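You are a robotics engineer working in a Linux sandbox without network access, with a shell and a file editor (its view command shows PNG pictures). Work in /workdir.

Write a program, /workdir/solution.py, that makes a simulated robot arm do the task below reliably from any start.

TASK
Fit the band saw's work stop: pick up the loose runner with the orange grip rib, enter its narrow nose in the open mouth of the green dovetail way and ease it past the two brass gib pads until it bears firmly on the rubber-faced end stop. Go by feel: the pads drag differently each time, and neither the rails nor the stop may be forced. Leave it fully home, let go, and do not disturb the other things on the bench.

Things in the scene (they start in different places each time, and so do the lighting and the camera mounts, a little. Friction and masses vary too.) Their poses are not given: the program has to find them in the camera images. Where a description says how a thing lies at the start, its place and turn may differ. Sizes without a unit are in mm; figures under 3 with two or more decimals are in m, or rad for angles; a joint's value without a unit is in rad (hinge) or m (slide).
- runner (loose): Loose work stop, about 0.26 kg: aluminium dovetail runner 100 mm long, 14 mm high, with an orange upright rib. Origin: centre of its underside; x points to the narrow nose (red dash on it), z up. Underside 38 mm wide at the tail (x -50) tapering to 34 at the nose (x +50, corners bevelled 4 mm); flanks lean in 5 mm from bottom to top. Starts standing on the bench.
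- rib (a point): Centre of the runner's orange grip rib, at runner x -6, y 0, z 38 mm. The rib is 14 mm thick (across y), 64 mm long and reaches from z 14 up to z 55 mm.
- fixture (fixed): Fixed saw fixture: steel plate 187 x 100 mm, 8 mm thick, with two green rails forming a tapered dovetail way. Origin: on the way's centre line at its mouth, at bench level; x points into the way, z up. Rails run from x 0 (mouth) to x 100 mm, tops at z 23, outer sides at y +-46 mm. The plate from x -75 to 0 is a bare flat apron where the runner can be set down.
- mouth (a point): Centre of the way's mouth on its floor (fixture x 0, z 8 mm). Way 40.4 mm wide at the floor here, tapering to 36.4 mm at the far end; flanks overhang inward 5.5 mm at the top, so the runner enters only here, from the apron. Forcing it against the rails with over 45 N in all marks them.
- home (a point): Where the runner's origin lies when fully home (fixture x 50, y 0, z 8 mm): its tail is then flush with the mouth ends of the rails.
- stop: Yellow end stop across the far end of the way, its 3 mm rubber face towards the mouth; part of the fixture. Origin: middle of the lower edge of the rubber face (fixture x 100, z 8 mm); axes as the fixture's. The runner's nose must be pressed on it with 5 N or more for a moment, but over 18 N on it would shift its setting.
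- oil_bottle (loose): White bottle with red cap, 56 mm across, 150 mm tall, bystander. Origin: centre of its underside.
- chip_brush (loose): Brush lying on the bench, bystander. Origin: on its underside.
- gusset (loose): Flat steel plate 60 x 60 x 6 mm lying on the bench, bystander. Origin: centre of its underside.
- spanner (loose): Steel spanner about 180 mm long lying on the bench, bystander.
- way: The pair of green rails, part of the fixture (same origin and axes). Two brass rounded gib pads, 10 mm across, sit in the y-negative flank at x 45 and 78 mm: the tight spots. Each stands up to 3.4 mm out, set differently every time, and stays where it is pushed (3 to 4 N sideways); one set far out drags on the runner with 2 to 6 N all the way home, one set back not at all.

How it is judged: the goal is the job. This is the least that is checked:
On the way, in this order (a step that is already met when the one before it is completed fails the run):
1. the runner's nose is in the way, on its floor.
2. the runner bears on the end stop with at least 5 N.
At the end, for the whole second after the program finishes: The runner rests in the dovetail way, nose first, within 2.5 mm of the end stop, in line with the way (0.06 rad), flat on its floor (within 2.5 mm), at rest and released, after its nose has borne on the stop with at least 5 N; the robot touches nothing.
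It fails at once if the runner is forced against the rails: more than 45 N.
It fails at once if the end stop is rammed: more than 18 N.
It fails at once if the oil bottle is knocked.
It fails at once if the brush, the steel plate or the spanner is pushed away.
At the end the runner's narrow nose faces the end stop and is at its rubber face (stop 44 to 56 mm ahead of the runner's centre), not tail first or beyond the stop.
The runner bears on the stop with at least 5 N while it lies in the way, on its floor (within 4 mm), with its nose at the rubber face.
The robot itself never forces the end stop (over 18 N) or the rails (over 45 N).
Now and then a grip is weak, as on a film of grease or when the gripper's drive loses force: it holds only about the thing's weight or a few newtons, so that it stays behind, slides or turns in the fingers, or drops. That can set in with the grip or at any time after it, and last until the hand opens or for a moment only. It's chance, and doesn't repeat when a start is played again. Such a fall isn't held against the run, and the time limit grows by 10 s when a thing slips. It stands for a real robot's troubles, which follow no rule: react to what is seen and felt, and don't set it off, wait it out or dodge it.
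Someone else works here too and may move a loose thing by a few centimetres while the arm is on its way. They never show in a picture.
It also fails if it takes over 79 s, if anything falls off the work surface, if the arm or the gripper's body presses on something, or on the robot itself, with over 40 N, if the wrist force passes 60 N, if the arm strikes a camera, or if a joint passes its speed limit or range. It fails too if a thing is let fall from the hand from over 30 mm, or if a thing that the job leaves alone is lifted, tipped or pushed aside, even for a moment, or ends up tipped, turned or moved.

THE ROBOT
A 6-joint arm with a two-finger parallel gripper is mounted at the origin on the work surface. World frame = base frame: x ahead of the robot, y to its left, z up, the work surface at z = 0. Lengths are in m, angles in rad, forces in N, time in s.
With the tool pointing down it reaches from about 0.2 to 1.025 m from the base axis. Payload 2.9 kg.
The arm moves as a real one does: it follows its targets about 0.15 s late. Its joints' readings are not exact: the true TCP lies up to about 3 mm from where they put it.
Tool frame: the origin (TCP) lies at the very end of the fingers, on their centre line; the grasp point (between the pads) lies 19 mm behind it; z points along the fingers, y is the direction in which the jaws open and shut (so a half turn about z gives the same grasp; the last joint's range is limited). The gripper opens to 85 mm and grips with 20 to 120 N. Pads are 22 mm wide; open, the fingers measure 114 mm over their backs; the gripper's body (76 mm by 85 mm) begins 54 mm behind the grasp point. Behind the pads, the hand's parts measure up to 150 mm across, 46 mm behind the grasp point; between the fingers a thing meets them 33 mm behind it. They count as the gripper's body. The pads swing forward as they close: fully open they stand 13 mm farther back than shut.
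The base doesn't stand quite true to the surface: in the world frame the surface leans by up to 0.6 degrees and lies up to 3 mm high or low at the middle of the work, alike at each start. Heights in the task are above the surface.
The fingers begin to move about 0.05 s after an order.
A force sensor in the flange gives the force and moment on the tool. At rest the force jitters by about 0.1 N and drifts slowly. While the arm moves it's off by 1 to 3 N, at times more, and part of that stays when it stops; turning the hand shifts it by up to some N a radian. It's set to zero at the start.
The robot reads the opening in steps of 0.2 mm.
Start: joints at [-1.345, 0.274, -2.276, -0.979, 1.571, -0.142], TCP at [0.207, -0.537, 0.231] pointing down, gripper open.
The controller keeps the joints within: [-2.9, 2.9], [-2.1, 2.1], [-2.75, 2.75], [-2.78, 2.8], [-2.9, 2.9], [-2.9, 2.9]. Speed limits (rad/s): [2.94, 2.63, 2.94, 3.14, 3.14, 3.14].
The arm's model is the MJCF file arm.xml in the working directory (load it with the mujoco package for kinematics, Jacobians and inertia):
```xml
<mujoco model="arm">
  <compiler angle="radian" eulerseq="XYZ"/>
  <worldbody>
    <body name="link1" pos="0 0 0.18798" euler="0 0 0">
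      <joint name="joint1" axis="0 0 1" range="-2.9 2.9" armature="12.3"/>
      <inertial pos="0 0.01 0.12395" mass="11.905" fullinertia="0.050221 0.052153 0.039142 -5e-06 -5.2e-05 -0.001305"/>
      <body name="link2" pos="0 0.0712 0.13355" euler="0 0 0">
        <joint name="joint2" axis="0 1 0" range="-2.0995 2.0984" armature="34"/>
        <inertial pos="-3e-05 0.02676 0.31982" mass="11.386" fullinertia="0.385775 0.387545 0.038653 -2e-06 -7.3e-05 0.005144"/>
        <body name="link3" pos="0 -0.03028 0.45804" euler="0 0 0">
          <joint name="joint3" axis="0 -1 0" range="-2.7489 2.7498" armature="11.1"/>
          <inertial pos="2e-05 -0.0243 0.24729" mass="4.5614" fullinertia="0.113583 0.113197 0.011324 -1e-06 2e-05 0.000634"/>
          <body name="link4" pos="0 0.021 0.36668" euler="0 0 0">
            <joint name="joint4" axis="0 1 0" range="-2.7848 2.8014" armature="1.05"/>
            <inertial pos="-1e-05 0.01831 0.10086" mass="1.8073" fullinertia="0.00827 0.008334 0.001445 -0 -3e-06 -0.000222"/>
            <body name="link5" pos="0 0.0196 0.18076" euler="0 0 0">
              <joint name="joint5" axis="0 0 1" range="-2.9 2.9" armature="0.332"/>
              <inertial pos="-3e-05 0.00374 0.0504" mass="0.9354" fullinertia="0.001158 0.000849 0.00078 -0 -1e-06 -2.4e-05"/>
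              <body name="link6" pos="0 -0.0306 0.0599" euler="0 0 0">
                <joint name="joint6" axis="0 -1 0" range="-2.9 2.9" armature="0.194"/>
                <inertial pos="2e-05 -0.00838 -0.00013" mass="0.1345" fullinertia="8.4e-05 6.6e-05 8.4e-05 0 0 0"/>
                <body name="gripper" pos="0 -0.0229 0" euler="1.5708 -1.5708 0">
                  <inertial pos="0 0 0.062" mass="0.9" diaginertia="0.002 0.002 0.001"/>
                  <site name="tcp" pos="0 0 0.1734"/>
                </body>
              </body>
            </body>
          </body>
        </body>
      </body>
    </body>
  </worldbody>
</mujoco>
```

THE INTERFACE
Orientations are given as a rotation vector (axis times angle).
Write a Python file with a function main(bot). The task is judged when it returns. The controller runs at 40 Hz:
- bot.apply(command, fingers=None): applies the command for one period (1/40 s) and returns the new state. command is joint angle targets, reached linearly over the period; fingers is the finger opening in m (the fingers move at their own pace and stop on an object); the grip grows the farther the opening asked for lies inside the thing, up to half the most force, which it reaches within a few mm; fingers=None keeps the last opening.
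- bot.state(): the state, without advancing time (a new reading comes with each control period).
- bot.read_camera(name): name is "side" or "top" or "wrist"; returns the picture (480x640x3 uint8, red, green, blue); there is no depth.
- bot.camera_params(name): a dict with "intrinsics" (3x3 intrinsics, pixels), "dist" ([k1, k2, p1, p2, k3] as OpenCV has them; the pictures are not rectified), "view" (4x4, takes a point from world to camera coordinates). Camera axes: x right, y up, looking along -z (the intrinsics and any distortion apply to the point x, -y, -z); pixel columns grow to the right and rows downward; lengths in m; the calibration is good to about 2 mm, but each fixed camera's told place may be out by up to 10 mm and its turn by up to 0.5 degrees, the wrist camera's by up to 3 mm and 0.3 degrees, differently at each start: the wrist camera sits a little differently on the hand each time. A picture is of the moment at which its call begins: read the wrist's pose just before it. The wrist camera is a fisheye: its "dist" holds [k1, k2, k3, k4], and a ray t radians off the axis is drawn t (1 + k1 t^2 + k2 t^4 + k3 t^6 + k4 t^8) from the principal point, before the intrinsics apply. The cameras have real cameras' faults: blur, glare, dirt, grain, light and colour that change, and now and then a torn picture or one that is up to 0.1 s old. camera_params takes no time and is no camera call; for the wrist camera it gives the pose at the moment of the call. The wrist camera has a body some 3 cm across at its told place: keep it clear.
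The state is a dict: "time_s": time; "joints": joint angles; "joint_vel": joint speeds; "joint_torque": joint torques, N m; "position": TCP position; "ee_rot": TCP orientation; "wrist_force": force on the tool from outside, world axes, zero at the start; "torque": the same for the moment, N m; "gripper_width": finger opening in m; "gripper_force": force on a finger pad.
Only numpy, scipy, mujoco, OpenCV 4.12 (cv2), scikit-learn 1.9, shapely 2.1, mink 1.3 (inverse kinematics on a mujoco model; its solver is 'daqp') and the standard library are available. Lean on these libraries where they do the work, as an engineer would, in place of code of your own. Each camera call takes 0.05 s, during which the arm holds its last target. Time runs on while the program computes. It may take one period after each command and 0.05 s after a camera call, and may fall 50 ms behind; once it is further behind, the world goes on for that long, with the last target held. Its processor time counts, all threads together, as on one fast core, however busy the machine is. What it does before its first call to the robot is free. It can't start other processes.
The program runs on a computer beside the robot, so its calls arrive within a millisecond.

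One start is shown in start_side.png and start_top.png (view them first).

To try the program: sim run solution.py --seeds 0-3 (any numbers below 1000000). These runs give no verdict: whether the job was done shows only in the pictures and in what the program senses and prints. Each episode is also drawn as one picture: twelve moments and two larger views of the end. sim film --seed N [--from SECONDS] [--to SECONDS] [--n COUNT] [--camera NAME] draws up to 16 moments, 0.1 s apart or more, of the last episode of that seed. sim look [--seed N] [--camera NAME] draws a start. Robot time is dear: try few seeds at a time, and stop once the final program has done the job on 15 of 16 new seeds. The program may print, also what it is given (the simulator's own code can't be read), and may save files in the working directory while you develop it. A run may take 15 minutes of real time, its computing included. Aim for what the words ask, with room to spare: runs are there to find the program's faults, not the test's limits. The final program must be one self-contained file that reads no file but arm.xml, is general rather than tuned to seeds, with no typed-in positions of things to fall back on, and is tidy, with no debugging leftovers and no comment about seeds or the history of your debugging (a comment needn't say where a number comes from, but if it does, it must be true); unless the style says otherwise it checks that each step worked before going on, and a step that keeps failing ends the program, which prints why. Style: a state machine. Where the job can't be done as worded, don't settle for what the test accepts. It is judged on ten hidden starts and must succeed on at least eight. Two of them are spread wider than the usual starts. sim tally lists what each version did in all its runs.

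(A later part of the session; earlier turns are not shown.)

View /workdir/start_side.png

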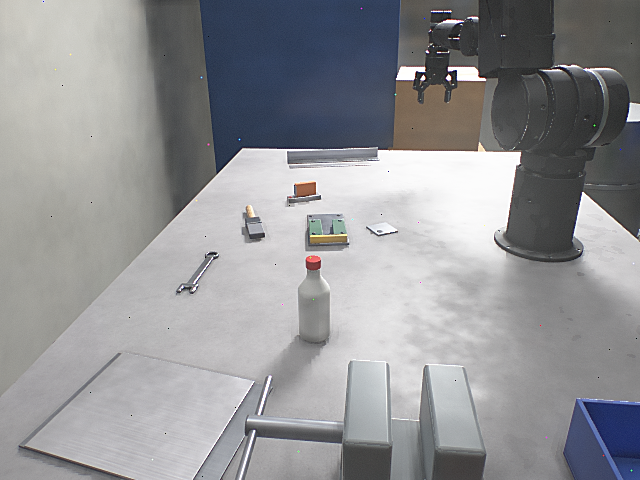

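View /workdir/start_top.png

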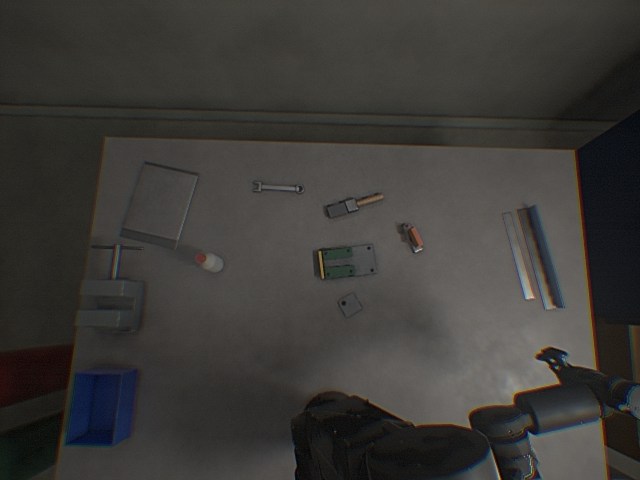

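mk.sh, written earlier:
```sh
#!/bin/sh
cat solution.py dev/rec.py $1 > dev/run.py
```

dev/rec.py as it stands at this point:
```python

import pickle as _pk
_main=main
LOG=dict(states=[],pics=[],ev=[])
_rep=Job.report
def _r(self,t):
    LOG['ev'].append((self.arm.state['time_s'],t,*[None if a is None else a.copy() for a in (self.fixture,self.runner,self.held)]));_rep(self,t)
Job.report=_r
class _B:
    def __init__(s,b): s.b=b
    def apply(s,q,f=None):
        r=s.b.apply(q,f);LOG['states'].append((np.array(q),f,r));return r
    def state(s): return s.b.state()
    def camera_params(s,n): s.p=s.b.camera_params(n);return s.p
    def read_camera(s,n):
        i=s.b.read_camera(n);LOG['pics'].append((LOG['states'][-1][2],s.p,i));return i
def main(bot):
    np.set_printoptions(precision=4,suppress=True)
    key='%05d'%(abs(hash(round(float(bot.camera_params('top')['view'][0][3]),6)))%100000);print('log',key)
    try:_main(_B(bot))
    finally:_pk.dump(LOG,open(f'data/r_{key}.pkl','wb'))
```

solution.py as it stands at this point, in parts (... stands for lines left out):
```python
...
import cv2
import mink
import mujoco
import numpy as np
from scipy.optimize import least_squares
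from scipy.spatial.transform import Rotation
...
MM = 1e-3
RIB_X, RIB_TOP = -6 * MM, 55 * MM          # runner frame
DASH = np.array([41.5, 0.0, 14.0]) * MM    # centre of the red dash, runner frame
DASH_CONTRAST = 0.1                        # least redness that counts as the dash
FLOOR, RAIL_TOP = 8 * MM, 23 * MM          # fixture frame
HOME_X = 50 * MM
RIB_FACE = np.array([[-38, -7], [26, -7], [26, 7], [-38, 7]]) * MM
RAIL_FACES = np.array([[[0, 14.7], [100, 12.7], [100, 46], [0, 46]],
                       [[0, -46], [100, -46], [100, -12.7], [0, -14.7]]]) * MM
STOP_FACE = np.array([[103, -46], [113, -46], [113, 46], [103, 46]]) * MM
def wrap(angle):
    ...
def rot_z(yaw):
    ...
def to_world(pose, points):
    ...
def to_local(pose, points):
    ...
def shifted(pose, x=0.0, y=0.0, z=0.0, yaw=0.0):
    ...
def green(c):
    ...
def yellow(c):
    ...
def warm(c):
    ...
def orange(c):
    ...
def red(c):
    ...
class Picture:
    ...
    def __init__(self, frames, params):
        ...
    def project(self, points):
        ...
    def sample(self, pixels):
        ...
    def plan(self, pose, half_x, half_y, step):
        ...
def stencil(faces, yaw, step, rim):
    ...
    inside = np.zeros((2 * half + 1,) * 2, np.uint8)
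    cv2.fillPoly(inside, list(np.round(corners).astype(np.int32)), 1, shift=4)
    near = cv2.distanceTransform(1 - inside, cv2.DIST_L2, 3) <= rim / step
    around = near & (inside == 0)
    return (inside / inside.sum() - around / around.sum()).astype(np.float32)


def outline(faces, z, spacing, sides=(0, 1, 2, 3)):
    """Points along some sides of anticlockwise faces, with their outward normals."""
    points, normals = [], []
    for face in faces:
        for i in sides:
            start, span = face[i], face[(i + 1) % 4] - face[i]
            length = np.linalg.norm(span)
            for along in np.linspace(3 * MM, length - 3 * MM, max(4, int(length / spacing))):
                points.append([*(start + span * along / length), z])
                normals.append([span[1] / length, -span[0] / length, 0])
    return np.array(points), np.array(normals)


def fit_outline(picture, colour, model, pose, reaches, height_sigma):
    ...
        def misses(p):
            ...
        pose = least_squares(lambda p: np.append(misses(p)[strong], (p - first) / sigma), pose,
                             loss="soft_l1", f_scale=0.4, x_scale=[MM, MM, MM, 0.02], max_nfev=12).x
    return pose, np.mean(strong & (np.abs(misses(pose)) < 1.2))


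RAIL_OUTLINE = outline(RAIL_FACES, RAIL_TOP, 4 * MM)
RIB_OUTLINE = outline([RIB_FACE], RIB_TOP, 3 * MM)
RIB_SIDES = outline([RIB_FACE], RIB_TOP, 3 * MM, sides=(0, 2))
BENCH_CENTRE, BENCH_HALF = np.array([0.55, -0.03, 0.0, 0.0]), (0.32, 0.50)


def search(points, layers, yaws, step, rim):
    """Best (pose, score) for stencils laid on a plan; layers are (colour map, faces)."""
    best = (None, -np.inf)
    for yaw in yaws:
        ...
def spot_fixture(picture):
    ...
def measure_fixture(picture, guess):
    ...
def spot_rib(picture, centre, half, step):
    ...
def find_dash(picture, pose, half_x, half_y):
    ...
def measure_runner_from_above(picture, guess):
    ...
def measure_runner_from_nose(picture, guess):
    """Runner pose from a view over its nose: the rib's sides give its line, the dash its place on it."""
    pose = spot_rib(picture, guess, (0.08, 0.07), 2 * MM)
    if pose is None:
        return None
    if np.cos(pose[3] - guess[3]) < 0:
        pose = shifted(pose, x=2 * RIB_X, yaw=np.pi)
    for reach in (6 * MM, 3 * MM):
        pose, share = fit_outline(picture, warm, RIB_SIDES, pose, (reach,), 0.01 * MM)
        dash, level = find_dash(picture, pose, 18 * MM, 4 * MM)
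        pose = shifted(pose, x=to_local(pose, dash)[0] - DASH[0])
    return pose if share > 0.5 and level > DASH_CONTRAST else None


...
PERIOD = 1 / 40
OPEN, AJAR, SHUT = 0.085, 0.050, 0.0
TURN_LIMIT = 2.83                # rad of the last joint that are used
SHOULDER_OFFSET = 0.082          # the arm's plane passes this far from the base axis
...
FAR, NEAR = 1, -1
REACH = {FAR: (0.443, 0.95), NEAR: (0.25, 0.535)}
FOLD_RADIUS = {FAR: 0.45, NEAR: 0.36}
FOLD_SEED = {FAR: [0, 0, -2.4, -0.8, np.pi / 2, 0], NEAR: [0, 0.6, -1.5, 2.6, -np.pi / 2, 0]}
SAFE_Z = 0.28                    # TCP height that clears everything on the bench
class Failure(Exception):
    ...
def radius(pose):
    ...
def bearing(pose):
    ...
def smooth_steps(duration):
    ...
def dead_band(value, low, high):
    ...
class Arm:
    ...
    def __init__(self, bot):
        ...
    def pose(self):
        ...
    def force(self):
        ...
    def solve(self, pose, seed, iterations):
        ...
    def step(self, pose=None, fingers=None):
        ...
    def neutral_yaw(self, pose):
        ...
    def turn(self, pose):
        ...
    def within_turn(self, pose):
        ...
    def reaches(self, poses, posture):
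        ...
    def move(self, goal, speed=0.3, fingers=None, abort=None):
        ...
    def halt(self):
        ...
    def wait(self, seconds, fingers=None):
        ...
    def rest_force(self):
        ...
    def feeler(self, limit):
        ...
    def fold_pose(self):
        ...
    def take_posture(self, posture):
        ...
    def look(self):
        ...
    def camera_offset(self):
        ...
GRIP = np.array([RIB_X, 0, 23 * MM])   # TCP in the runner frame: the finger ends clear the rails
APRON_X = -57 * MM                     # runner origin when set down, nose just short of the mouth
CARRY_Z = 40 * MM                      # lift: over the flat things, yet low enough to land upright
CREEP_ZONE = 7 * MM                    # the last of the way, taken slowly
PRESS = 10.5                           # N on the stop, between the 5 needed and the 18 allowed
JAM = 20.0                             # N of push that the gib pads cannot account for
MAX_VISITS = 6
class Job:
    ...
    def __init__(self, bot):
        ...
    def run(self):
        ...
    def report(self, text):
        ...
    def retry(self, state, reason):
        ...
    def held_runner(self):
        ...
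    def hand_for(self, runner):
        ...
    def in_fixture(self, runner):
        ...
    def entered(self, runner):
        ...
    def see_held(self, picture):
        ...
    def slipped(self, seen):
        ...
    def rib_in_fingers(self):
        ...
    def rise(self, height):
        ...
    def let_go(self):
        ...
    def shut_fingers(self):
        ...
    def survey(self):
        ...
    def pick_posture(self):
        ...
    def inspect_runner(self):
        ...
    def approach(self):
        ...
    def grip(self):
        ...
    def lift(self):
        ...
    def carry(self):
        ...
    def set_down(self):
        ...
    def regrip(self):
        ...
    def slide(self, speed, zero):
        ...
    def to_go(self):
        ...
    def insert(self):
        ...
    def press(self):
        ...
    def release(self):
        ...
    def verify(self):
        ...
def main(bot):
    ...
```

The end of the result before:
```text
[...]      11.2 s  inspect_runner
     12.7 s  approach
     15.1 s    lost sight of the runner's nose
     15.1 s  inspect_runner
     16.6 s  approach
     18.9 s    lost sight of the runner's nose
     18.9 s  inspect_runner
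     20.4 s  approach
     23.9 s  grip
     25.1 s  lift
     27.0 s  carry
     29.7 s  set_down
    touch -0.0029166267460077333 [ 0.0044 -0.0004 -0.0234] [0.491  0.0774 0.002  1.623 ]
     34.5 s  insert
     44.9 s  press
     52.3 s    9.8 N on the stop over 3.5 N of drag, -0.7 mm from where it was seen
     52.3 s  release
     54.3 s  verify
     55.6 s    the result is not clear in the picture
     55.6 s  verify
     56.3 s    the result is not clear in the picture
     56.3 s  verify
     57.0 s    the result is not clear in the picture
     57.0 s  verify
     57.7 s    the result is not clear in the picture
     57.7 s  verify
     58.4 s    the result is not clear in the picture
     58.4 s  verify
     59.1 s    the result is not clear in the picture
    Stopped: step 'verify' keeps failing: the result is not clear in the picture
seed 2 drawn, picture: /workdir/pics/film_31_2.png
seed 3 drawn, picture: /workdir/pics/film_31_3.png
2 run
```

```bash
cd /workdir; ls -la data; cat > dev/t2.py <<'E'
import sys,pickle; sys.path.insert(0,'.')
from solution import *
np.set_printoptions(precision=4,suppress=True)
L=pickle.load(open('data/r_07592.pkl','rb'))
P=L['pics'];o=[]
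for i in range(1,5):
    p=Picture([x[2] for x in P[3*i:3*i+3]],P[3*i][1]);t=P[3*i][0]['time_s']
    g=[e for e in L['ev'] if e[0]<=t][-1][3];print(t,g)
    pose=spot_rib(p,g,(.08,.07),.002);print(pose)
    if np.cos(pose[3]-g[3])<0: pose=shifted(pose,x=2*RIB_X,yaw=np.pi)
    for reach in (6 * MM, 3 * MM):
        pose, share = fit_outline(p, warm, RIB_SIDES, pose, (reach,), 0.01 * MM)
        dash, level = find_dash(p, pose, 18 * MM, 4 * MM)
        print(pose,share,level,to_local(pose,dash))
        pose = shifted(pose, x=to_local(pose, dash)[0] - DASH[0])
    im=cv2.resize((p.rgb[200:360,240:400,::-1]*110).clip(0,255).astype(np.uint8),None,fx=3,fy=3,interpolation=2)
    for u in p.project(to_world(pose,np.vstack([RIB_OUTLINE[0],DASH]))): cv2.circle(im,tuple(((u-[240,200])*3+1).round().astype(int)),1,(255,0,0),-1)
    o.append(im)
cv2.imwrite('m.png',np.hstack(o))
E
python dev/t2.py
```

View /workdir/m.png

View /workdir/pics/film_31_3.png

```text
total 201644
drwxr-xr-x 2 agent agent     4096 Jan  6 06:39 .
drwxr-xr-x 5 agent agent     4096 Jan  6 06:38 ..
-rw-r--r-- 1 agent agent 21485192 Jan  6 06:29 a_489_570.pkl
-rw-r--r-- 1 agent agent 21485192 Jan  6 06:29 a_558_579.pkl
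-rw-r--r-- 1 agent agent 21485192 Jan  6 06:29 a_585_387.pkl
-rw-r--r-- 1 agent agent 21485192 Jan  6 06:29 a_630_552.pkl
-rw-r--r-- 1 agent agent 53412770 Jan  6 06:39 r_07592.pkl
-rw-r--r-- 1 agent agent 67108864 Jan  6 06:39 r_48832.pkl
5.1 [ 0.5881 -0.1543 -0.0005  2.1893]
[ 0.5883 -0.1557 -0.0005  2.2689]
[ 0.5904 -0.1571 -0.0005  2.1862] 1.0 0.53791386 [0.0459 0.0004 0.014 ]
[ 0.5773 -0.1384 -0.0005  2.1875] 1.0 0.5352262 [0.0231 0.0005 0.014 ]
6.75 [ 0.5881 -0.1543 -0.0005  2.1893]
[ 0.5883 -0.1537 -0.0005  2.2689]
[ 0.5918 -0.1554 -0.0005  2.1808] 1.0 0.23239508 [0.0446 0.0009 0.014 ]
[ 0.5897 -0.1529 -0.0005  2.181 ] 1.0 0.23253629 [0.0414 0.0006 0.014 ]
8.6 [ 0.5881 -0.1543 -0.0005  2.1893]
[ 0.5903 -0.1537 -0.0005  2.2689]
[ 0.6001 -0.1655 -0.0005  2.1794] 0.9761904761904762 0.42075393 [0.0575 0.0017 0.014 ]
[ 0.5776 -0.1352 -0.0005  2.1856] 0.9523809523809523 0.28372297 [0.0197 0.0004 0.014 ]
11.175 [ 0.588  -0.154  -0.0003  2.1924]
[ 0.5881 -0.1554 -0.0003  2.2689]
[ 0.6045 -0.1735 -0.0003  2.1878] 1.0 0.18483791 [0.0483 0.0027 0.014 ]
[ 0.5977 -0.1676 -0.0003  2.189 ] 0.7142857142857143 0.5385198 [0.0592 0.0002 0.014 ]
```

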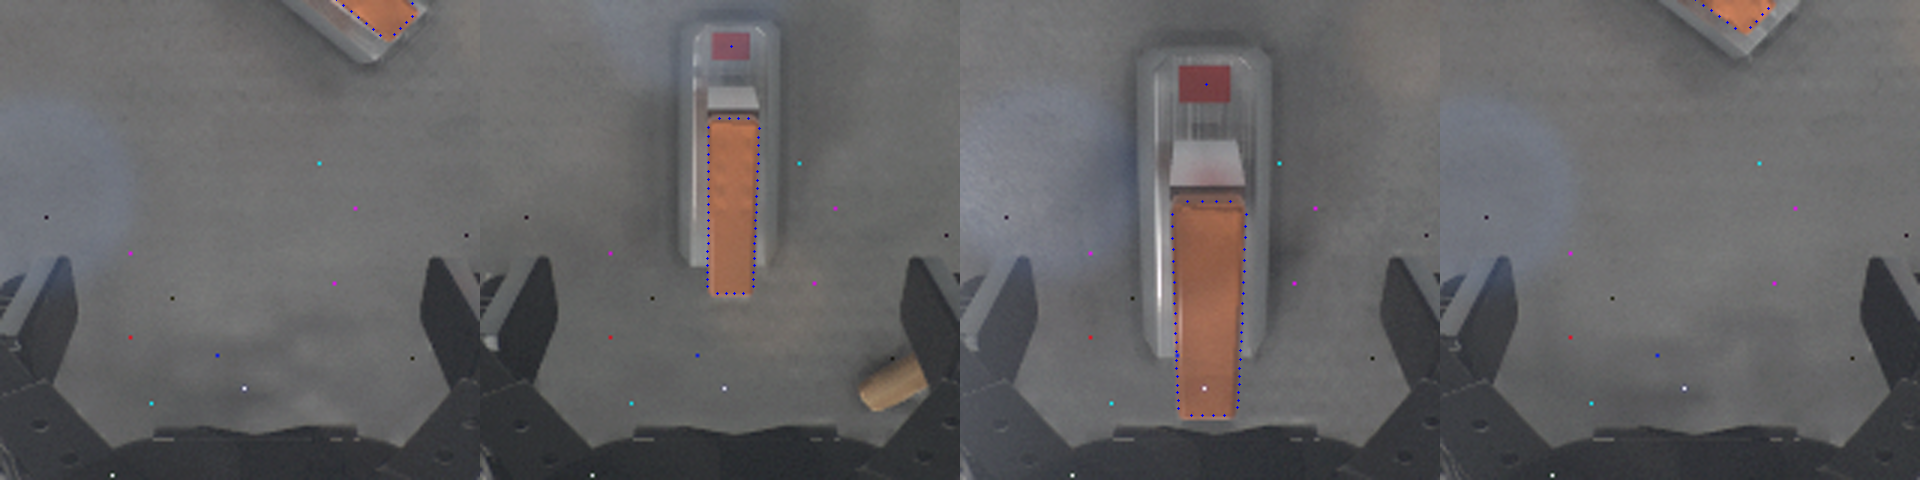

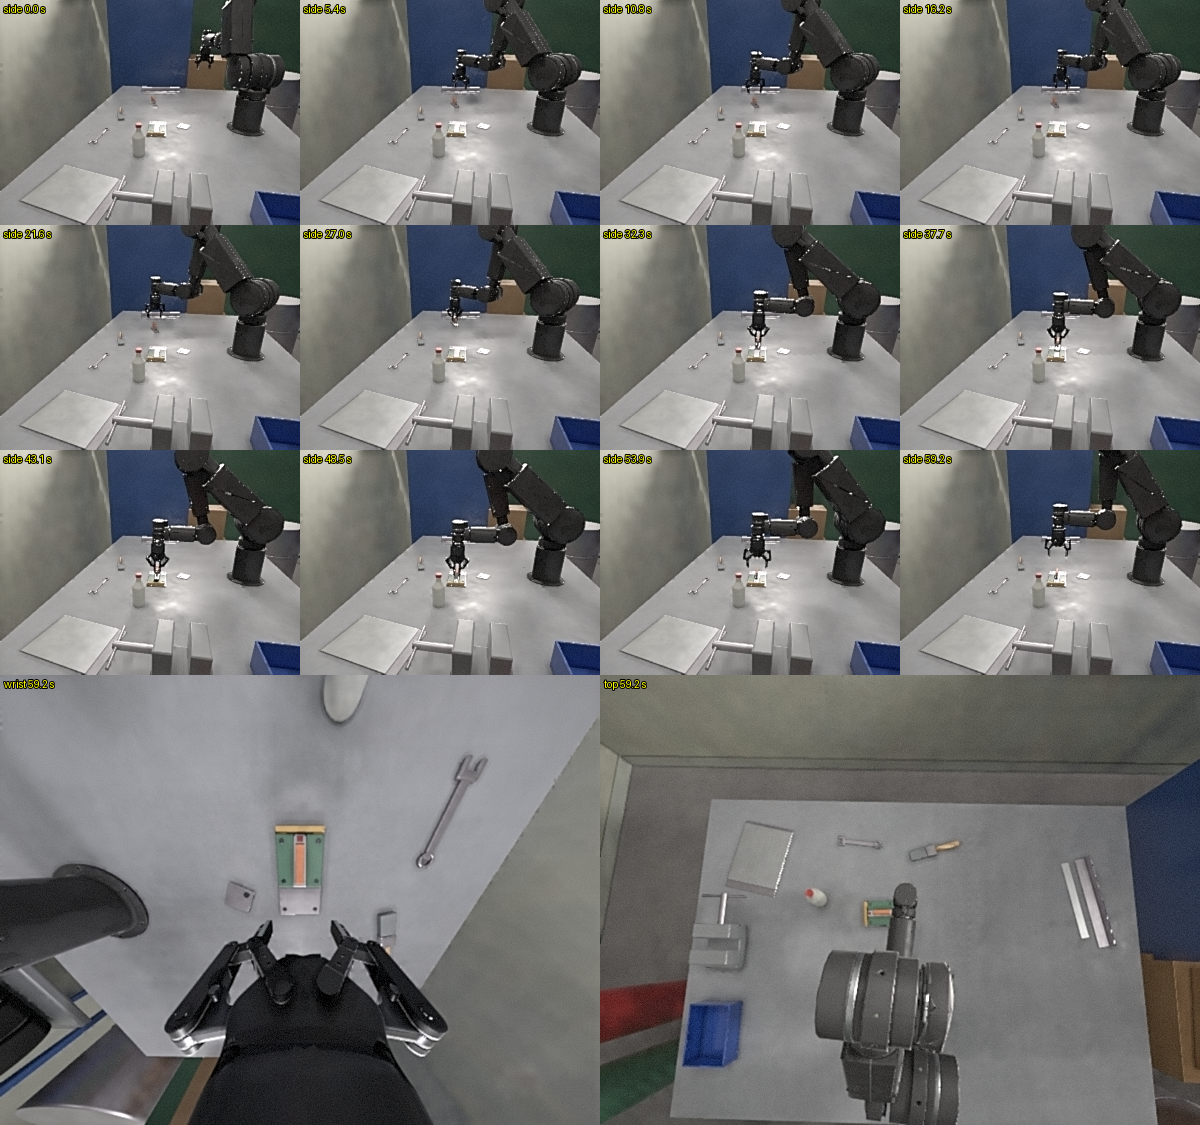

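```bash
cd /workdir; python - <<'E'
s=open('solution.py').read()
s=s.replace("RIB_SIDES = outline([RIB_FACE], RIB_TOP, 3 * MM, sides=(0, 2))\n","")
a=s.index("    for reach in (6 * MM, 3 * MM):\n        pose, share"); b=s.index("    return pose if share > 0.5")
s=s[:a]+'''    pose, share = fit_outline(picture, warm, RIB_OUTLINE, pose, (6 * MM, 3 * MM), 0.01 * MM)
    dash, level = find_dash(picture, pose, 10 * MM, 4 * MM)
    pose = shifted(pose, x=to_local(pose, dash)[0] - DASH[0])
'''+s[b:]
s=s.replace("spacing, sides=(0, 1, 2, 3))","spacing)").replace("for i in sides:","for i in range(4):").replace("along some sides","along the sides")
open('solution.py','w').write(s)
r=open('dev/rec.py').read()
r=r.replace("LOG['pics'].append((LOG['states'][-1][2],s.p,i))","LOG['pics'].append((LOG['states'][-1][2],s.p,i))").replace("    finally:_pk","""    finally:
        P=LOG['pics'];LOG['pics']=[(a[0],a[1],np.maximum(np.minimum(a[2],b[2]),np.minimum(np.maximum(a[2],b[2]),c[2]))) for a,b,c in zip(P[::3],P[1::3],P[2::3])][-55:]
        _pk""")
open('dev/rec.py','w').write(r)
E
rm data/r_*; sh dev/mk.sh; sim run dev/run.py --seeds 1-3
cat > dev/plot.py <<'E'
import sys,pickle; sys.path.insert(0,'.')
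from solution import *
m=mujoco.MjModel.from_xml_path('arm.xml');d=mujoco.MjData(m)
rows=[]
for k in sys.argv[1:]:
    L=pickle.load(open(f'data/r_{k}.pkl','rb'))
    F=[e for e in L['ev'] if e[2] is not None][-1][2]
    t0=[e for e in L['ev'] if e[1]=='set_down'][0][0]+1
    S=[s for s in L['states'] if s[2]['time_s']>t0]
    t=np.array([s[2]['time_s'] for s in S]);f=np.array([s[2]['wrist_force'] for s in S])@rot_z(F[3]);f-=f[:20].mean(0)
    tq=np.array([s[2]['torque'] for s in S])@rot_z(F[3]);tq-=tq[:20].mean(0)
    p=to_local(F,[s[2]['position'] for s in S])*1000
    c=[]
    for s in S: d.qpos[:]=s[0];mujoco.mj_kinematics(m,d);c.append(d.site_xpos[0].copy())
    c=to_local(F,c)*1000
    W,H=1800,420;im=np.full((H,W,3),255,np.uint8);X=((t-t[0])/(t[-1]-t[0])*(W-40)+30).astype(int)
    for v in range(-25,26,5): y=int(H/2-v*8);cv2.line(im,(30,y),(W,y),(215,)*3);cv2.putText(im,str(v),(0,y+4),0,.4,0)
    def pl(v,col): cv2.polylines(im,[np.c_[X,H/2-v*8].astype(np.int32)],False,col,1,cv2.LINE_AA)
    pl(-f[:,0],(0,0,255));pl(f[:,1],(0,160,0));pl(f[:,2],(255,0,0));pl(p[:,0]/5,(0,0,0));pl(p[:,1]*5-15,(0,200,200));pl((p[:,2]-31)*2-20,(200,0,200));pl((c-p)[:,0]*5-25,(120,120,120));pl(tq[:,2]*20,(200,200,0))
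    for e in L['ev']:
        if e[0]>t0: x=int((e[0]-t[0])/(t[-1]-t[0])*(W-40)+30);cv2.line(im,(x,0),(x,H),(180,)*3);cv2.putText(im,f'{e[0]:.1f} {e[1][:12]}',(x,12),0,.4,0)
    rows.append(im)
cv2.imwrite('m.png',np.vstack(rows))
E
python dev/plot.py $(ls -tr data/r_* | sed 's/.*r_//;s/.pkl//')
```

View /workdir/m.png

```text
seed 1: stopped at 89.00 s: out of time (89.0 s, 0.15 s of it while the program computed)
  peaks (forces smoothed over 0.04 s; joint_speed as a share of its limit): {'wrist_N': 45.57, 'joint_speed': 0.63}
  printed:
    log 38016
      0.0 s  survey
      2.5 s  inspect_runner
      5.2 s  approach
     11.6 s  grip
     12.8 s  lift
     14.7 s  carry
     18.9 s  set_down
    touch 0.010016595946547344 [ 0.0053  0.0018 -0.0235] [0.6036 0.1949 0.0006 1.8818]
     21.6 s    the runner has slipped in the fingers
     21.6 s  regrip
     23.2 s  grip
     24.0 s  lift
     25.9 s  carry
     26.4 s  set_down
    touch 0.012018697327406472 [ 0.0062  0.0019 -0.0228] [0.6036 0.1944 0.001  1.8813]
     29.0 s    the runner has slipped in the fingers
     29.0 s  regrip
     30.6 s    the runner is off the way's line
     30.6 s  inspect_runner
     31.8 s  approach
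     34.7 s  grip
     35.9 s  lift
     37.8 s  carry
     38.2 s  set_down
    touch 0.004214182551608041 [ 0.0058  0.0018 -0.0234] [0.6036 0.1945 0.0007 1.881 ]
     41.3 s    the runner has slipped in the fingers
     41.3 s  regrip
     42.6 s  grip
     43.4 s  lift
     45.3 s  carry
     45.8 s  set_down
    touch 0.00026239722648702807 [ 0.0058  0.0019 -0.0224] [0.6036 0.1946 0.0008 1.8812]
     50.0 s  insert
     60.6 s  press
     69.1 s    the stop was not felt
     69.1 s  regrip
     70.7 s    the runner is off the way's line
     70.7 s  inspect_runner
     72.0 s  approach
     75.3 s  grip
     76.5 s  lift
     78.5 s  carry
     79.6 s  set_down
    touch 0.008518602365716471 [ 0.0057  0.0013 -0.0233] [0.6035 0.1947 0.0005 1.882 ]
     82.2 s    the runner has slipped in the fingers
     82.2 s  regrip
     83.7 s  grip
     84.5 s  lift
     86.5 s  carry
     87.0 s  set_down
seed 2: ran (49.12 s, 0.17 s of it while the program computed)
  peaks (forces smoothed over 0.04 s; joint_speed as a share of its limit): {'wrist_N': 37.74, 'joint_speed': 0.62}; upsets: ['runner was moved 19 mm at 3.8 s']
  printed:
    log 07592
      0.0 s  survey
      2.4 s  inspect_runner
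      5.1 s  approach
      8.6 s  grip
      9.8 s  lift
     11.7 s  carry
     13.0 s  set_down
    touch -0.002406856336855615 [ 0.0055 -0.0011 -0.0234] [0.5344 0.0262 0.0007 1.2782]
     18.1 s  insert
     28.3 s  press
     31.0 s    the runner jams
     31.0 s  regrip
     32.7 s    the runner is off the way's line
     32.7 s  inspect_runner
     34.1 s  approach
     37.5 s  grip
     38.7 s  insert
     38.7 s  press
     44.6 s    9.9 N on the stop over 2.3 N of drag, 0.2 mm from where it was seen
     44.6 s  release
     46.5 s  verify
     47.7 s  done: gap -1.1 mm, off line 0.5 mm and 0.000 rad
seed 3: ran (40.66 s, 0.16 s of it while the program computed)
  peaks (forces smoothed over 0.04 s; joint_speed as a share of its limit): {'wrist_N': 19.71, 'joint_speed': 0.62}; upsets: ['runner was moved 25 mm at 3.5 s']
  printed:
    log 48832
      0.0 s  survey
      2.4 s  inspect_runner
      5.1 s  approach
      8.7 s  grip
      9.9 s  lift
     11.7 s  carry
     14.4 s  set_down
    touch -0.0034945675529366588 [ 0.0054 -0.0005 -0.0234] [0.491  0.0775 0.0021 1.6233]
     19.5 s  insert
     29.6 s  press
     36.1 s    10.0 N on the stop over 1.8 N of drag, -0.5 mm from where it was seen
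     36.1 s  release
     38.0 s  verify
     39.2 s  done: gap -0.4 mm, off line 0.0 mm and 0.001 rad
seed 1 drawn, picture: /workdir/pics/film_34_1.png
seed 2 drawn, picture: /workdir/pics/film_34_2.png
seed 3 drawn, picture: /workdir/pics/film_34_3.png
3 run
```

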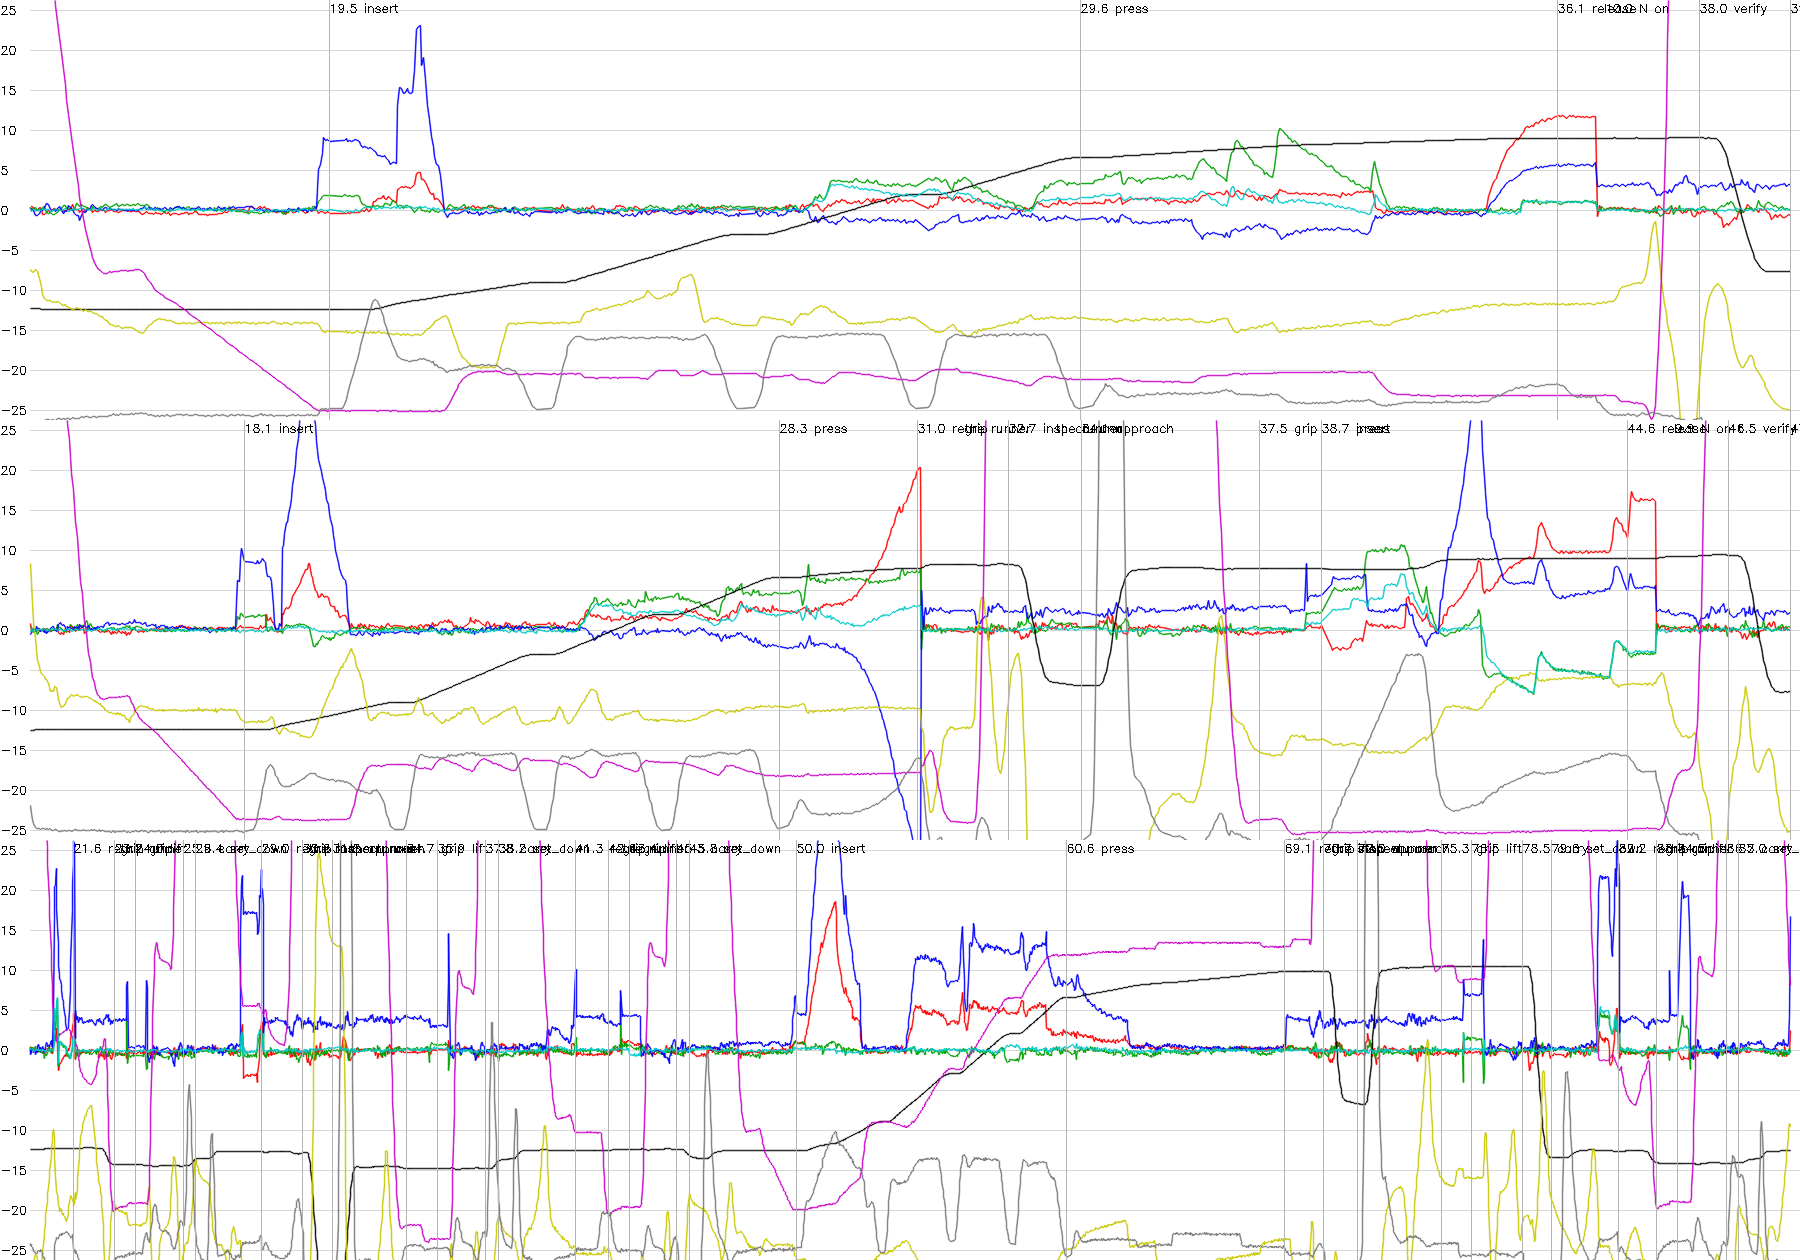

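```bash
cd /workdir; cat > dev/t3.py <<'E'
import sys,pickle; sys.path.insert(0,'.')
from solution import *
np.set_printoptions(precision=2,suppress=True,linewidth=200)
m=mujoco.MjModel.from_xml_path('arm.xml');d=mujoco.MjData(m)
o=[]
for k in ['38016','07592','48832']:
    L=pickle.load(open(f'data/r_{k}.pkl','rb'))
    t0=[e for e in L['ev'] if e[1]=='set_down'][0][0]
    F=[e for e in L['ev'] if e[0]>t0][0][2]
    s,P,im=[p for p in L['pics'] if p[0]['time_s']>t0][0]
    p=Picture([im]*3,P)
    im=cv2.resize((p.rgb[110:330,220:420,::-1]*110).clip(0,255).astype(np.uint8),None,fx=3,fy=3,interpolation=2)
    for u in p.project(to_world(F,np.vstack([RAIL_OUTLINE[0]]))): cv2.circle(im,tuple(((u-[220,110])*3+1).round().astype(int)),1,(255,0,0),-1)
    o.append(im)
    if k=='48832':
      for q,f,s in [x for x in L['states'] if 18.6<x[2]['time_s']<22.4 or 34.6<x[2]['time_s']<36.5][::3]:
        d.qpos[:]=q;mujoco.mj_kinematics(m,d)
        print(round(s['time_s'],2),to_local(F,d.site_xpos[0])*1e3,to_local(F,s['position'])*1e3,s['wrist_force']@rot_z(F[3]),(q-s['joints'])*1e3,s['joint_torque'][:4],round(s['gripper_force'],1))
cv2.imwrite('m.png',np.hstack(o))
E
python dev/t3.py
```

View /workdir/m.png

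```text
18.61 [-62.36   0.47  29.85] [-62.23   0.46  30.33] [-1.68  1.23 -3.23] [-0.26  1.82  0.31 -1.49 -0.02 -0.04] [ -2.55  -6.55  15.87 -13.57] 58.4
18.68 [-62.36   0.47  29.58] [-62.22   0.51  30.03] [-1.39  1.29 -3.44] [-0.27  1.74  0.37 -1.45  0.04 -0.06] [ -2.93  -6.59  15.85 -13.56] 58.4
18.76 [-62.36   0.47  29.32] [-62.23   0.47  29.81] [-1.22  1.32 -3.55] [-0.23  1.81  0.33 -1.47 -0.05 -0.02] [ -3.29  -6.59  15.84 -13.58] 58.4
18.83 [-62.36   0.47  29.06] [-62.21   0.49  29.51] [-1.39  0.94 -3.42] [-0.28  1.74  0.35 -1.45 -0.01  0.01] [ -3.65  -6.63  15.83 -13.57] 58.4
18.91 [-62.36   0.47  28.8 ] [-62.21   0.46  29.28] [-1.31  1.15 -3.21] [-0.31  1.81  0.31 -1.48  0.05 -0.02] [ -4.03  -6.66  15.8  -13.56] 58.4
18.98 [-62.36   0.47  28.53] [-62.21   0.47  29.02] [-1.24  1.53 -3.25] [-0.29  1.8   0.35 -1.44 -0.01 -0.06] [ -4.39  -6.68  15.79 -13.58] 58.4
19.06 [-62.36   0.47  28.27] [-62.22   0.47  28.75] [-1.64  1.38 -3.26] [-0.27  1.76  0.33 -1.42  0.01  0.  ] [ -4.76  -6.7   15.76 -13.57] 58.4
19.13 [-62.36   0.47  28.01] [-62.22   0.48  28.46] [-1.12  1.6  -3.33] [-0.26  1.75  0.32 -1.49 -0.01 -0.02] [ -5.13  -6.72  15.74 -13.58] 58.4
19.21 [-62.36   0.47  27.75] [-62.25   0.48  28.2 ] [-1.38  1.41 -3.36] [-0.22  1.73  0.33 -1.43  0.03 -0.03] [ -5.49  -6.75  15.73 -13.57] 58.4
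19.28 [-62.36   0.47  27.48] [-62.23   0.45  27.95] [-1.62  1.79 -3.11] [-0.26  1.75  0.28 -1.43  0.   -0.04] [ -5.85  -6.77  15.71 -13.56] 58.4
19.36 [-62.24   0.44  27.91] [-62.27   0.25  27.93] [-1.43  3.08  3.71] [-0.02 -0.68 -0.12  1.4  -0.    0.01] [ -5.72 -10.64  15.31 -11.84] 59.3
19.43 [-62.24   0.44  27.91] [-62.25   0.28  27.86] [-1.37  3.2   5.48] [-0.05 -0.91 -0.13  1.56  0.01  0.01] [ -5.46 -12.49  15.1  -10.96] 59.6
19.66 [-62.13   0.44  27.98] [-62.28   0.24  27.91] [-1.17  3.37  5.34] [ 0.24 -1.08 -0.21  1.77 -0.04  0.22] [ -5.25 -14.67  14.92 -10.2 ] 59.6
19.73 [-61.69   0.44  28.09] [-62.29   0.25  27.87] [-1.18  3.25  5.38] [ 1.14 -1.54 -0.33  2.04  0.    1.06] [ -3.08 -17.18  14.69  -9.93] 59.6
19.81 [-61.17   0.44  28.19] [-62.29   0.22  27.92] [-1.22  3.25  5.48] [ 2.19 -1.86 -0.42  2.41 -0.01  2.14] [  1.29 -20.25  14.34  -9.54] 59.6
19.88 [-60.64   0.44  28.3 ] [-62.26   0.24  27.89] [-1.36  2.58  4.79] [ 3.19 -2.29 -0.52  2.66 -0.01  2.6 ] [  6.18 -23.48  13.98  -9.1 ] 59.6
19.96 [-60.12   0.44  28.39] [-62.26   0.24  27.9 ] [-1.74  1.9   4.44] [ 4.23 -2.58 -0.61  2.87  0.02  1.95] [ 13.28 -30.23  13.24  -7.74] 59.5
20.03 [-59.59   0.44  28.47] [-62.27   0.21  27.92] [-2.16  1.89  4.28] [ 5.29 -2.86 -0.71  3.13  0.05  2.12] [ 20.21 -38.54  12.31  -6.04] 59.5
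20.11 [-59.07   0.44  28.55] [-61.78   0.25  27.86] [-3.01  2.01  3.43] [ 5.38 -3.23 -0.77  3.27  0.05  2.06] [ 19.09 -47.5   11.28  -4.22] 59.5
20.18 [-58.54   0.44  28.61] [-60.87   0.22  27.88] [-3.42  1.9   3.37] [ 4.6  -3.42 -0.83  3.45  0.04  1.97] [ 17.52 -56.95  10.2   -2.35] 59.5
20.26 [-58.02   0.44  28.67] [-59.9    0.17  27.89] [-3.29  2.13  2.85] [ 3.68 -3.63 -0.94  3.63  0.04  1.93] [ 16.68 -66.83   9.06  -0.41] 59.5
20.33 [-57.49   0.44  28.72] [-59.03   0.17  27.9 ] [-2.62  2.57  2.56] [ 2.99 -3.78 -0.94  3.77  0.03  1.94] [ 16.43 -77.05   7.87   1.57] 59.4
20.41 [-56.97   0.44  28.81] [-58.28   0.17  27.87] [-4.23  2.03 11.96] [ 2.52 -4.1  -1.09  3.8   0.07  2.01] [ 16.96 -84.5    6.98   2.39] 60.5
20.48 [-56.44   0.44  29.04] [-57.69   0.15  27.88] [-4.47  1.97 11.38] [ 2.37 -4.91 -1.27  4.43  0.1   1.95] [ 17.57 -89.11   6.58   2.91] 60.5
20.56 [-55.92   0.44  29.26] [-57.14   0.15  27.89] [-4.29  1.71 11.27] [ 2.33 -5.73 -1.41  5.14  0.06  1.94] [ 17.77 -95.66   6.01   3.74] 60.5
20.63 [-55.39   0.44  29.49] [-56.62   0.18  27.84] [-6.12  1.38 19.27] [ 2.36 -6.59 -1.6   5.64  0.08  1.94] [  18.17 -102.68    5.4     4.19] 61.7
20.71 [-54.87   0.44  29.71] [-56.14   0.19  27.85] [-5.42  1.44 14.67] [ 2.44 -7.33 -1.73  6.19  0.1   1.99] [  18.69 -105.15    4.78    5.04] 61.4
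20.78 [-54.34   0.44  29.94] [-55.57   0.34  27.85] [-4.53  1.38  9.72] [ 2.42 -7.34 -1.85  5.21  0.06  1.96] [  17.87 -100.82    4.16    2.68] 60.4
20.86 [-53.82   0.44  30.1 ] [-55.02   0.44  27.87] [-3.62  1.47  4.54] [ 2.38 -7.11 -2.03  4.02  0.1   1.98] [  17.12 -101.98    3.57    1.3 ] 59.6
20.93 [-53.29   0.44  30.16] [-54.37   0.55  27.87] [-2.9   1.17  2.23] [ 2.21 -6.74 -2.01  3.05 -0.01  1.95] [  16.89 -107.56    2.42    0.84] 59.2
21.01 [-52.77   0.44  30.17] [-53.77   0.63  27.93] [-1.59  1.43 -3.7 ] [ 2.12 -5.92 -2.04  1.56 -0.05  1.88] [  16.55 -111.71   -0.     -0.55] 58.5
21.08 [-52.24   0.44  30.17] [-53.22   0.48  28.33] [-1.73  2.11 -3.8 ] [ 1.99 -4.56 -2.05  0.45  0.01  1.94] [  16.18 -109.96   -2.36   -0.91] 58.5
21.16 [-51.72   0.44  30.17] [-52.72   0.06  29.09] [-1.79  1.76 -3.74] [ 1.89 -2.97 -2.01  0.44  0.02  1.9 ] [  16.18 -106.77   -4.7    -0.63] 58.5
21.23 [-51.19   0.44  30.17] [-52.21  -0.28  29.69] [-1.6   1.71 -3.63] [ 1.83 -1.69 -2.01  0.29 -0.03  1.94] [  16.22 -105.34   -7.03   -0.67] 58.5
21.31 [-50.67   0.44  30.17] [-51.73  -0.47  30.05] [-1.77  1.7  -3.43] [ 1.84 -0.87 -1.97  0.19 -0.    1.9 ] [  16.27 -105.61   -9.39   -0.68] 58.5
21.38 [-50.14   0.45  30.17] [-51.24  -0.59  30.23] [-2.    1.64 -3.72] [ 1.87 -0.5  -2.    0.17 -0.    1.97] [  16.3  -106.54  -11.72   -0.69] 58.5
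21.46 [-49.62   0.45  30.17] [-50.73  -0.64  30.32] [-2.    1.53 -3.48] [ 1.92 -0.3  -2.    0.14 -0.04  1.93] [  16.32 -107.35  -14.07   -0.71] 58.5
21.53 [-49.09   0.45  30.17] [-50.22  -0.61  30.31] [-1.91  1.73 -3.85] [ 1.94 -0.29 -1.97  0.07  0.01  1.87] [  16.32 -107.74  -16.41   -0.7 ] 58.5
21.61 [-48.57   0.45  30.17] [-49.7   -0.64  30.36] [-2.06  2.   -3.84] [ 1.95 -0.18 -1.97  0.05 -0.02  1.89] [  16.31 -107.82  -18.74   -0.69] 58.5
21.68 [-48.04   0.45  30.17] [-49.16  -0.65  30.37] [-1.8   1.77 -3.69] [ 1.92 -0.15 -1.96  0.07 -0.04  1.93] [  16.31 -107.78  -21.04   -0.71] 58.5
21.76 [-47.52   0.45  30.17] [-48.59  -0.31  30.33] [-1.73  1.54 -3.49] [ 1.93 -0.08 -1.33  0.06 -0.01  1.9 ] [  16.35 -107.67  -17.89   -0.66] 58.5
21.83 [-46.96   0.45  30.17] [-47.99   0.22  30.22] [-1.71  1.78 -3.04] [ 2.02 -0.04 -0.36  0.09  0.03  2.01] [  16.32 -107.71  -15.85   -0.61] 58.5
21.91 [-46.37   0.45  30.17] [-47.39   0.46  30.17] [-1.44  1.38 -3.62] [ 2.06 -0.06  0.06  0.12  0.03  2.1 ] [  16.49 -107.75  -16.08   -0.54] 58.5
21.98 [-45.92   0.45  30.17] [-46.85   0.43  30.2 ] [-1.78  1.57 -3.61] [ 1.86 -0.03  0.04  0.16  0.04  1.83] [  16.16 -107.74  -16.21   -0.48] 58.5
22.06 [-45.59   0.45  30.17] [-46.31   0.46  30.19] [-1.57  1.56 -3.93] [ 1.46 -0.01  0.07  0.11  0.01  1.44] [  15.81 -107.73  -16.07   -0.4 ] 58.5
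22.13 [-45.5    0.45  30.17] [-45.87   0.49  30.2 ] [-1.7   1.55 -3.89] [ 0.76  0.01  0.14  0.14 -0.01  0.85] [  15.41 -107.71  -15.93   -0.32] 58.5
22.21 [-45.5    0.45  30.17] [-45.59   0.48  30.17] [-1.87  1.49 -3.75] [ 0.19 -0.03  0.09  0.09  0.    0.33] [  15.27 -107.7   -15.81   -0.24] 58.5
22.28 [-45.5    0.45  30.17] [-45.52   0.46  30.21] [-1.47  1.61 -3.53] [0.03 0.03 0.1  0.13 0.   0.12] [  15.69 -107.71  -15.69   -0.17] 58.5
34.66 [43.76  1.14 28.6 ] [43.57  0.78 28.81] [-1.38  1.35 -3.93] [ 0.43 -0.14 -0.21  1.04 -0.05  0.41] [16.12 -8.64 10.49 -9.58] 59.3
34.73 [43.87  1.14 28.6 ] [43.69  0.8  28.85] [-1.58  1.38 -3.71] [ 0.4  -0.07 -0.12  1.12 -0.02  0.61] [16.11 -9.01 10.41 -8.97] 59.3
34.81 [43.98  1.14 28.6 ] [43.8   0.81 28.83] [-1.22  1.23 -3.74] [ 0.4  -0.15 -0.11  1.19 -0.02  0.9 ] [16.12 -9.44 10.4  -8.34] 59.3
34.88 [44.1   1.14 28.6 ] [43.9   0.83 28.84] [-1.39  1.52 -3.82] [ 0.4  -0.15 -0.04  1.29  0.03  1.07] [16.13 -9.93 10.45 -7.63] 59.3
34.96 [44.21  1.14 28.6 ] [44.03  0.88 28.83] [-1.39  1.2  -3.65] [ 0.39 -0.19  0.07  1.37 -0.   -0.3 ] [ 16.12 -10.47  10.58  -6.93] 59.3
35.03 [44.32  1.14 28.6 ] [44.11  0.9  28.82] [-1.65  1.48 -4.12] [ 0.41 -0.24  0.11  1.47  0.07 -0.06] [ 16.12 -11.1   10.75  -6.16] 59.3
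35.11 [44.43  1.14 28.6 ] [44.23  0.93 28.82] [-1.81  1.26 -3.66] [ 0.42 -0.23  0.18  1.49  0.03  0.15] [ 16.12 -11.77  11.01  -5.36] 59.3
35.18 [44.55  1.14 28.6 ] [44.24  0.92 28.82] [-4.73  1.14 -2.26] [ 0.58 -0.26  0.2   1.56  0.11  0.35] [ 17.57 -12.47  11.33  -4.51] 59.5
35.26 [44.65  1.14 28.6 ] [44.27  0.89 28.86] [-5.94  1.44 -1.48] [ 0.73 -0.24  0.25  1.7   0.1   0.62] [ 18.51 -13.23  11.71  -3.61] 59.6
35.33 [44.74  1.14 28.6 ] [44.32  0.94 28.83] [-7.88  1.38 -0.54] [ 0.79 -0.31  0.35  1.81  0.14  0.78] [ 19.33 -13.89  12.08  -2.87] 59.8
35.41 [44.8   1.14 28.6 ] [44.32  0.9  28.85] [-9.11  1.29  0.19] [ 0.92 -0.28  0.32  1.83  0.16  0.91] [ 20.09 -14.02  12.24  -2.76] 59.9
35.48 [44.85  1.14 28.6 ] [44.32  0.91 28.86] [-10.12   1.31   0.63] [ 0.99 -0.27  0.36  1.86  0.19  0.99] [ 20.51 -14.13  12.39  -2.67] 59.9
35.56 [44.89  1.14 28.6 ] [44.34  0.92 28.84] [-10.77   1.39   1.07] [ 1.04 -0.32  0.37  1.89  0.19  1.05] [ 20.87 -14.23  12.5   -2.59] 60.0
35.63 [44.93  1.14 28.61] [44.36  0.95 28.82] [-11.85   2.49   1.58] [ 1.07 -0.44  0.43  2.01  0.21 -0.14] [ 21.12 -14.49  12.58  -2.52] 60.1
35.71 [44.95  1.14 28.64] [44.34  0.98 28.82] [-12.15   2.58   1.81] [ 1.13 -0.49  0.47  2.05  0.25 -0.1 ] [ 21.36 -15.04  12.61  -2.42] 60.1
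35.78 [44.97  1.14 28.66] [44.37  0.92 28.84] [-12.49   2.71   2.06] [ 1.12 -0.58  0.35  2.13  0.23 -0.02] [ 21.52 -15.79  12.62  -2.28] 60.1
35.86 [44.99  1.14 28.69] [44.38  0.92 28.86] [-12.84   2.34   1.91] [ 1.12 -0.65  0.38  2.26  0.25  0.02] [ 21.65 -16.67  12.59  -2.13] 60.1
35.93 [45.    1.14 28.73] [44.36  0.91 28.86] [-13.     2.39   2.13] [ 1.19 -0.79  0.34  2.36  0.25 -0.01] [ 21.75 -17.61  12.55  -1.98] 60.1
36.01 [45.01  1.14 28.76] [44.37  0.95 28.83] [-13.1    2.38   2.24] [ 1.17 -0.94  0.35  2.43  0.26  0.05] [ 21.83 -18.64  12.49  -1.82] 60.1
36.08 [45.01  1.14 28.78] [44.37  0.94 28.84] [-13.35   2.26   2.2 ] [ 1.2  -1.    0.33  2.5   0.24  0.05] [ 21.89 -19.72  12.43  -1.64] 60.1
36.16 [44.94  1.14 28.78] [44.35  0.94 28.85] [-13.27   2.37   2.38] [ 1.03 -0.98  0.31  2.48  0.33 -0.11] [ 21.71 -20.13  12.34  -1.52] 60.1
36.23 [44.79  1.14 28.78] [44.36  0.91 28.86] [-13.32   2.38   2.33] [ 0.77 -0.94  0.18  2.37  0.22 -0.4 ] [ 20.75 -20.08  12.19  -1.55] 60.1
36.31 [44.72  1.14 28.78] [44.37  0.96 28.85] [-13.11   2.48   2.08] [ 0.58 -0.93  0.22  2.31  0.31 -0.6 ] [ 19.61 -19.92  11.97  -1.64] 60.1
36.38 [44.71  1.14 28.78] [44.4   0.92 28.88] [-13.16   2.22   2.33] [ 0.53 -0.88  0.18  2.34  0.23 -0.57] [ 19.19 -19.83  11.83  -1.71] 60.1
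36.46 [44.71  1.14 28.78] [44.4   0.94 28.83] [-13.31   2.59   2.31] [ 0.55 -0.99  0.16  2.32  0.23 -0.57] [ 19.13 -19.8   11.8   -1.75] 60.1
```

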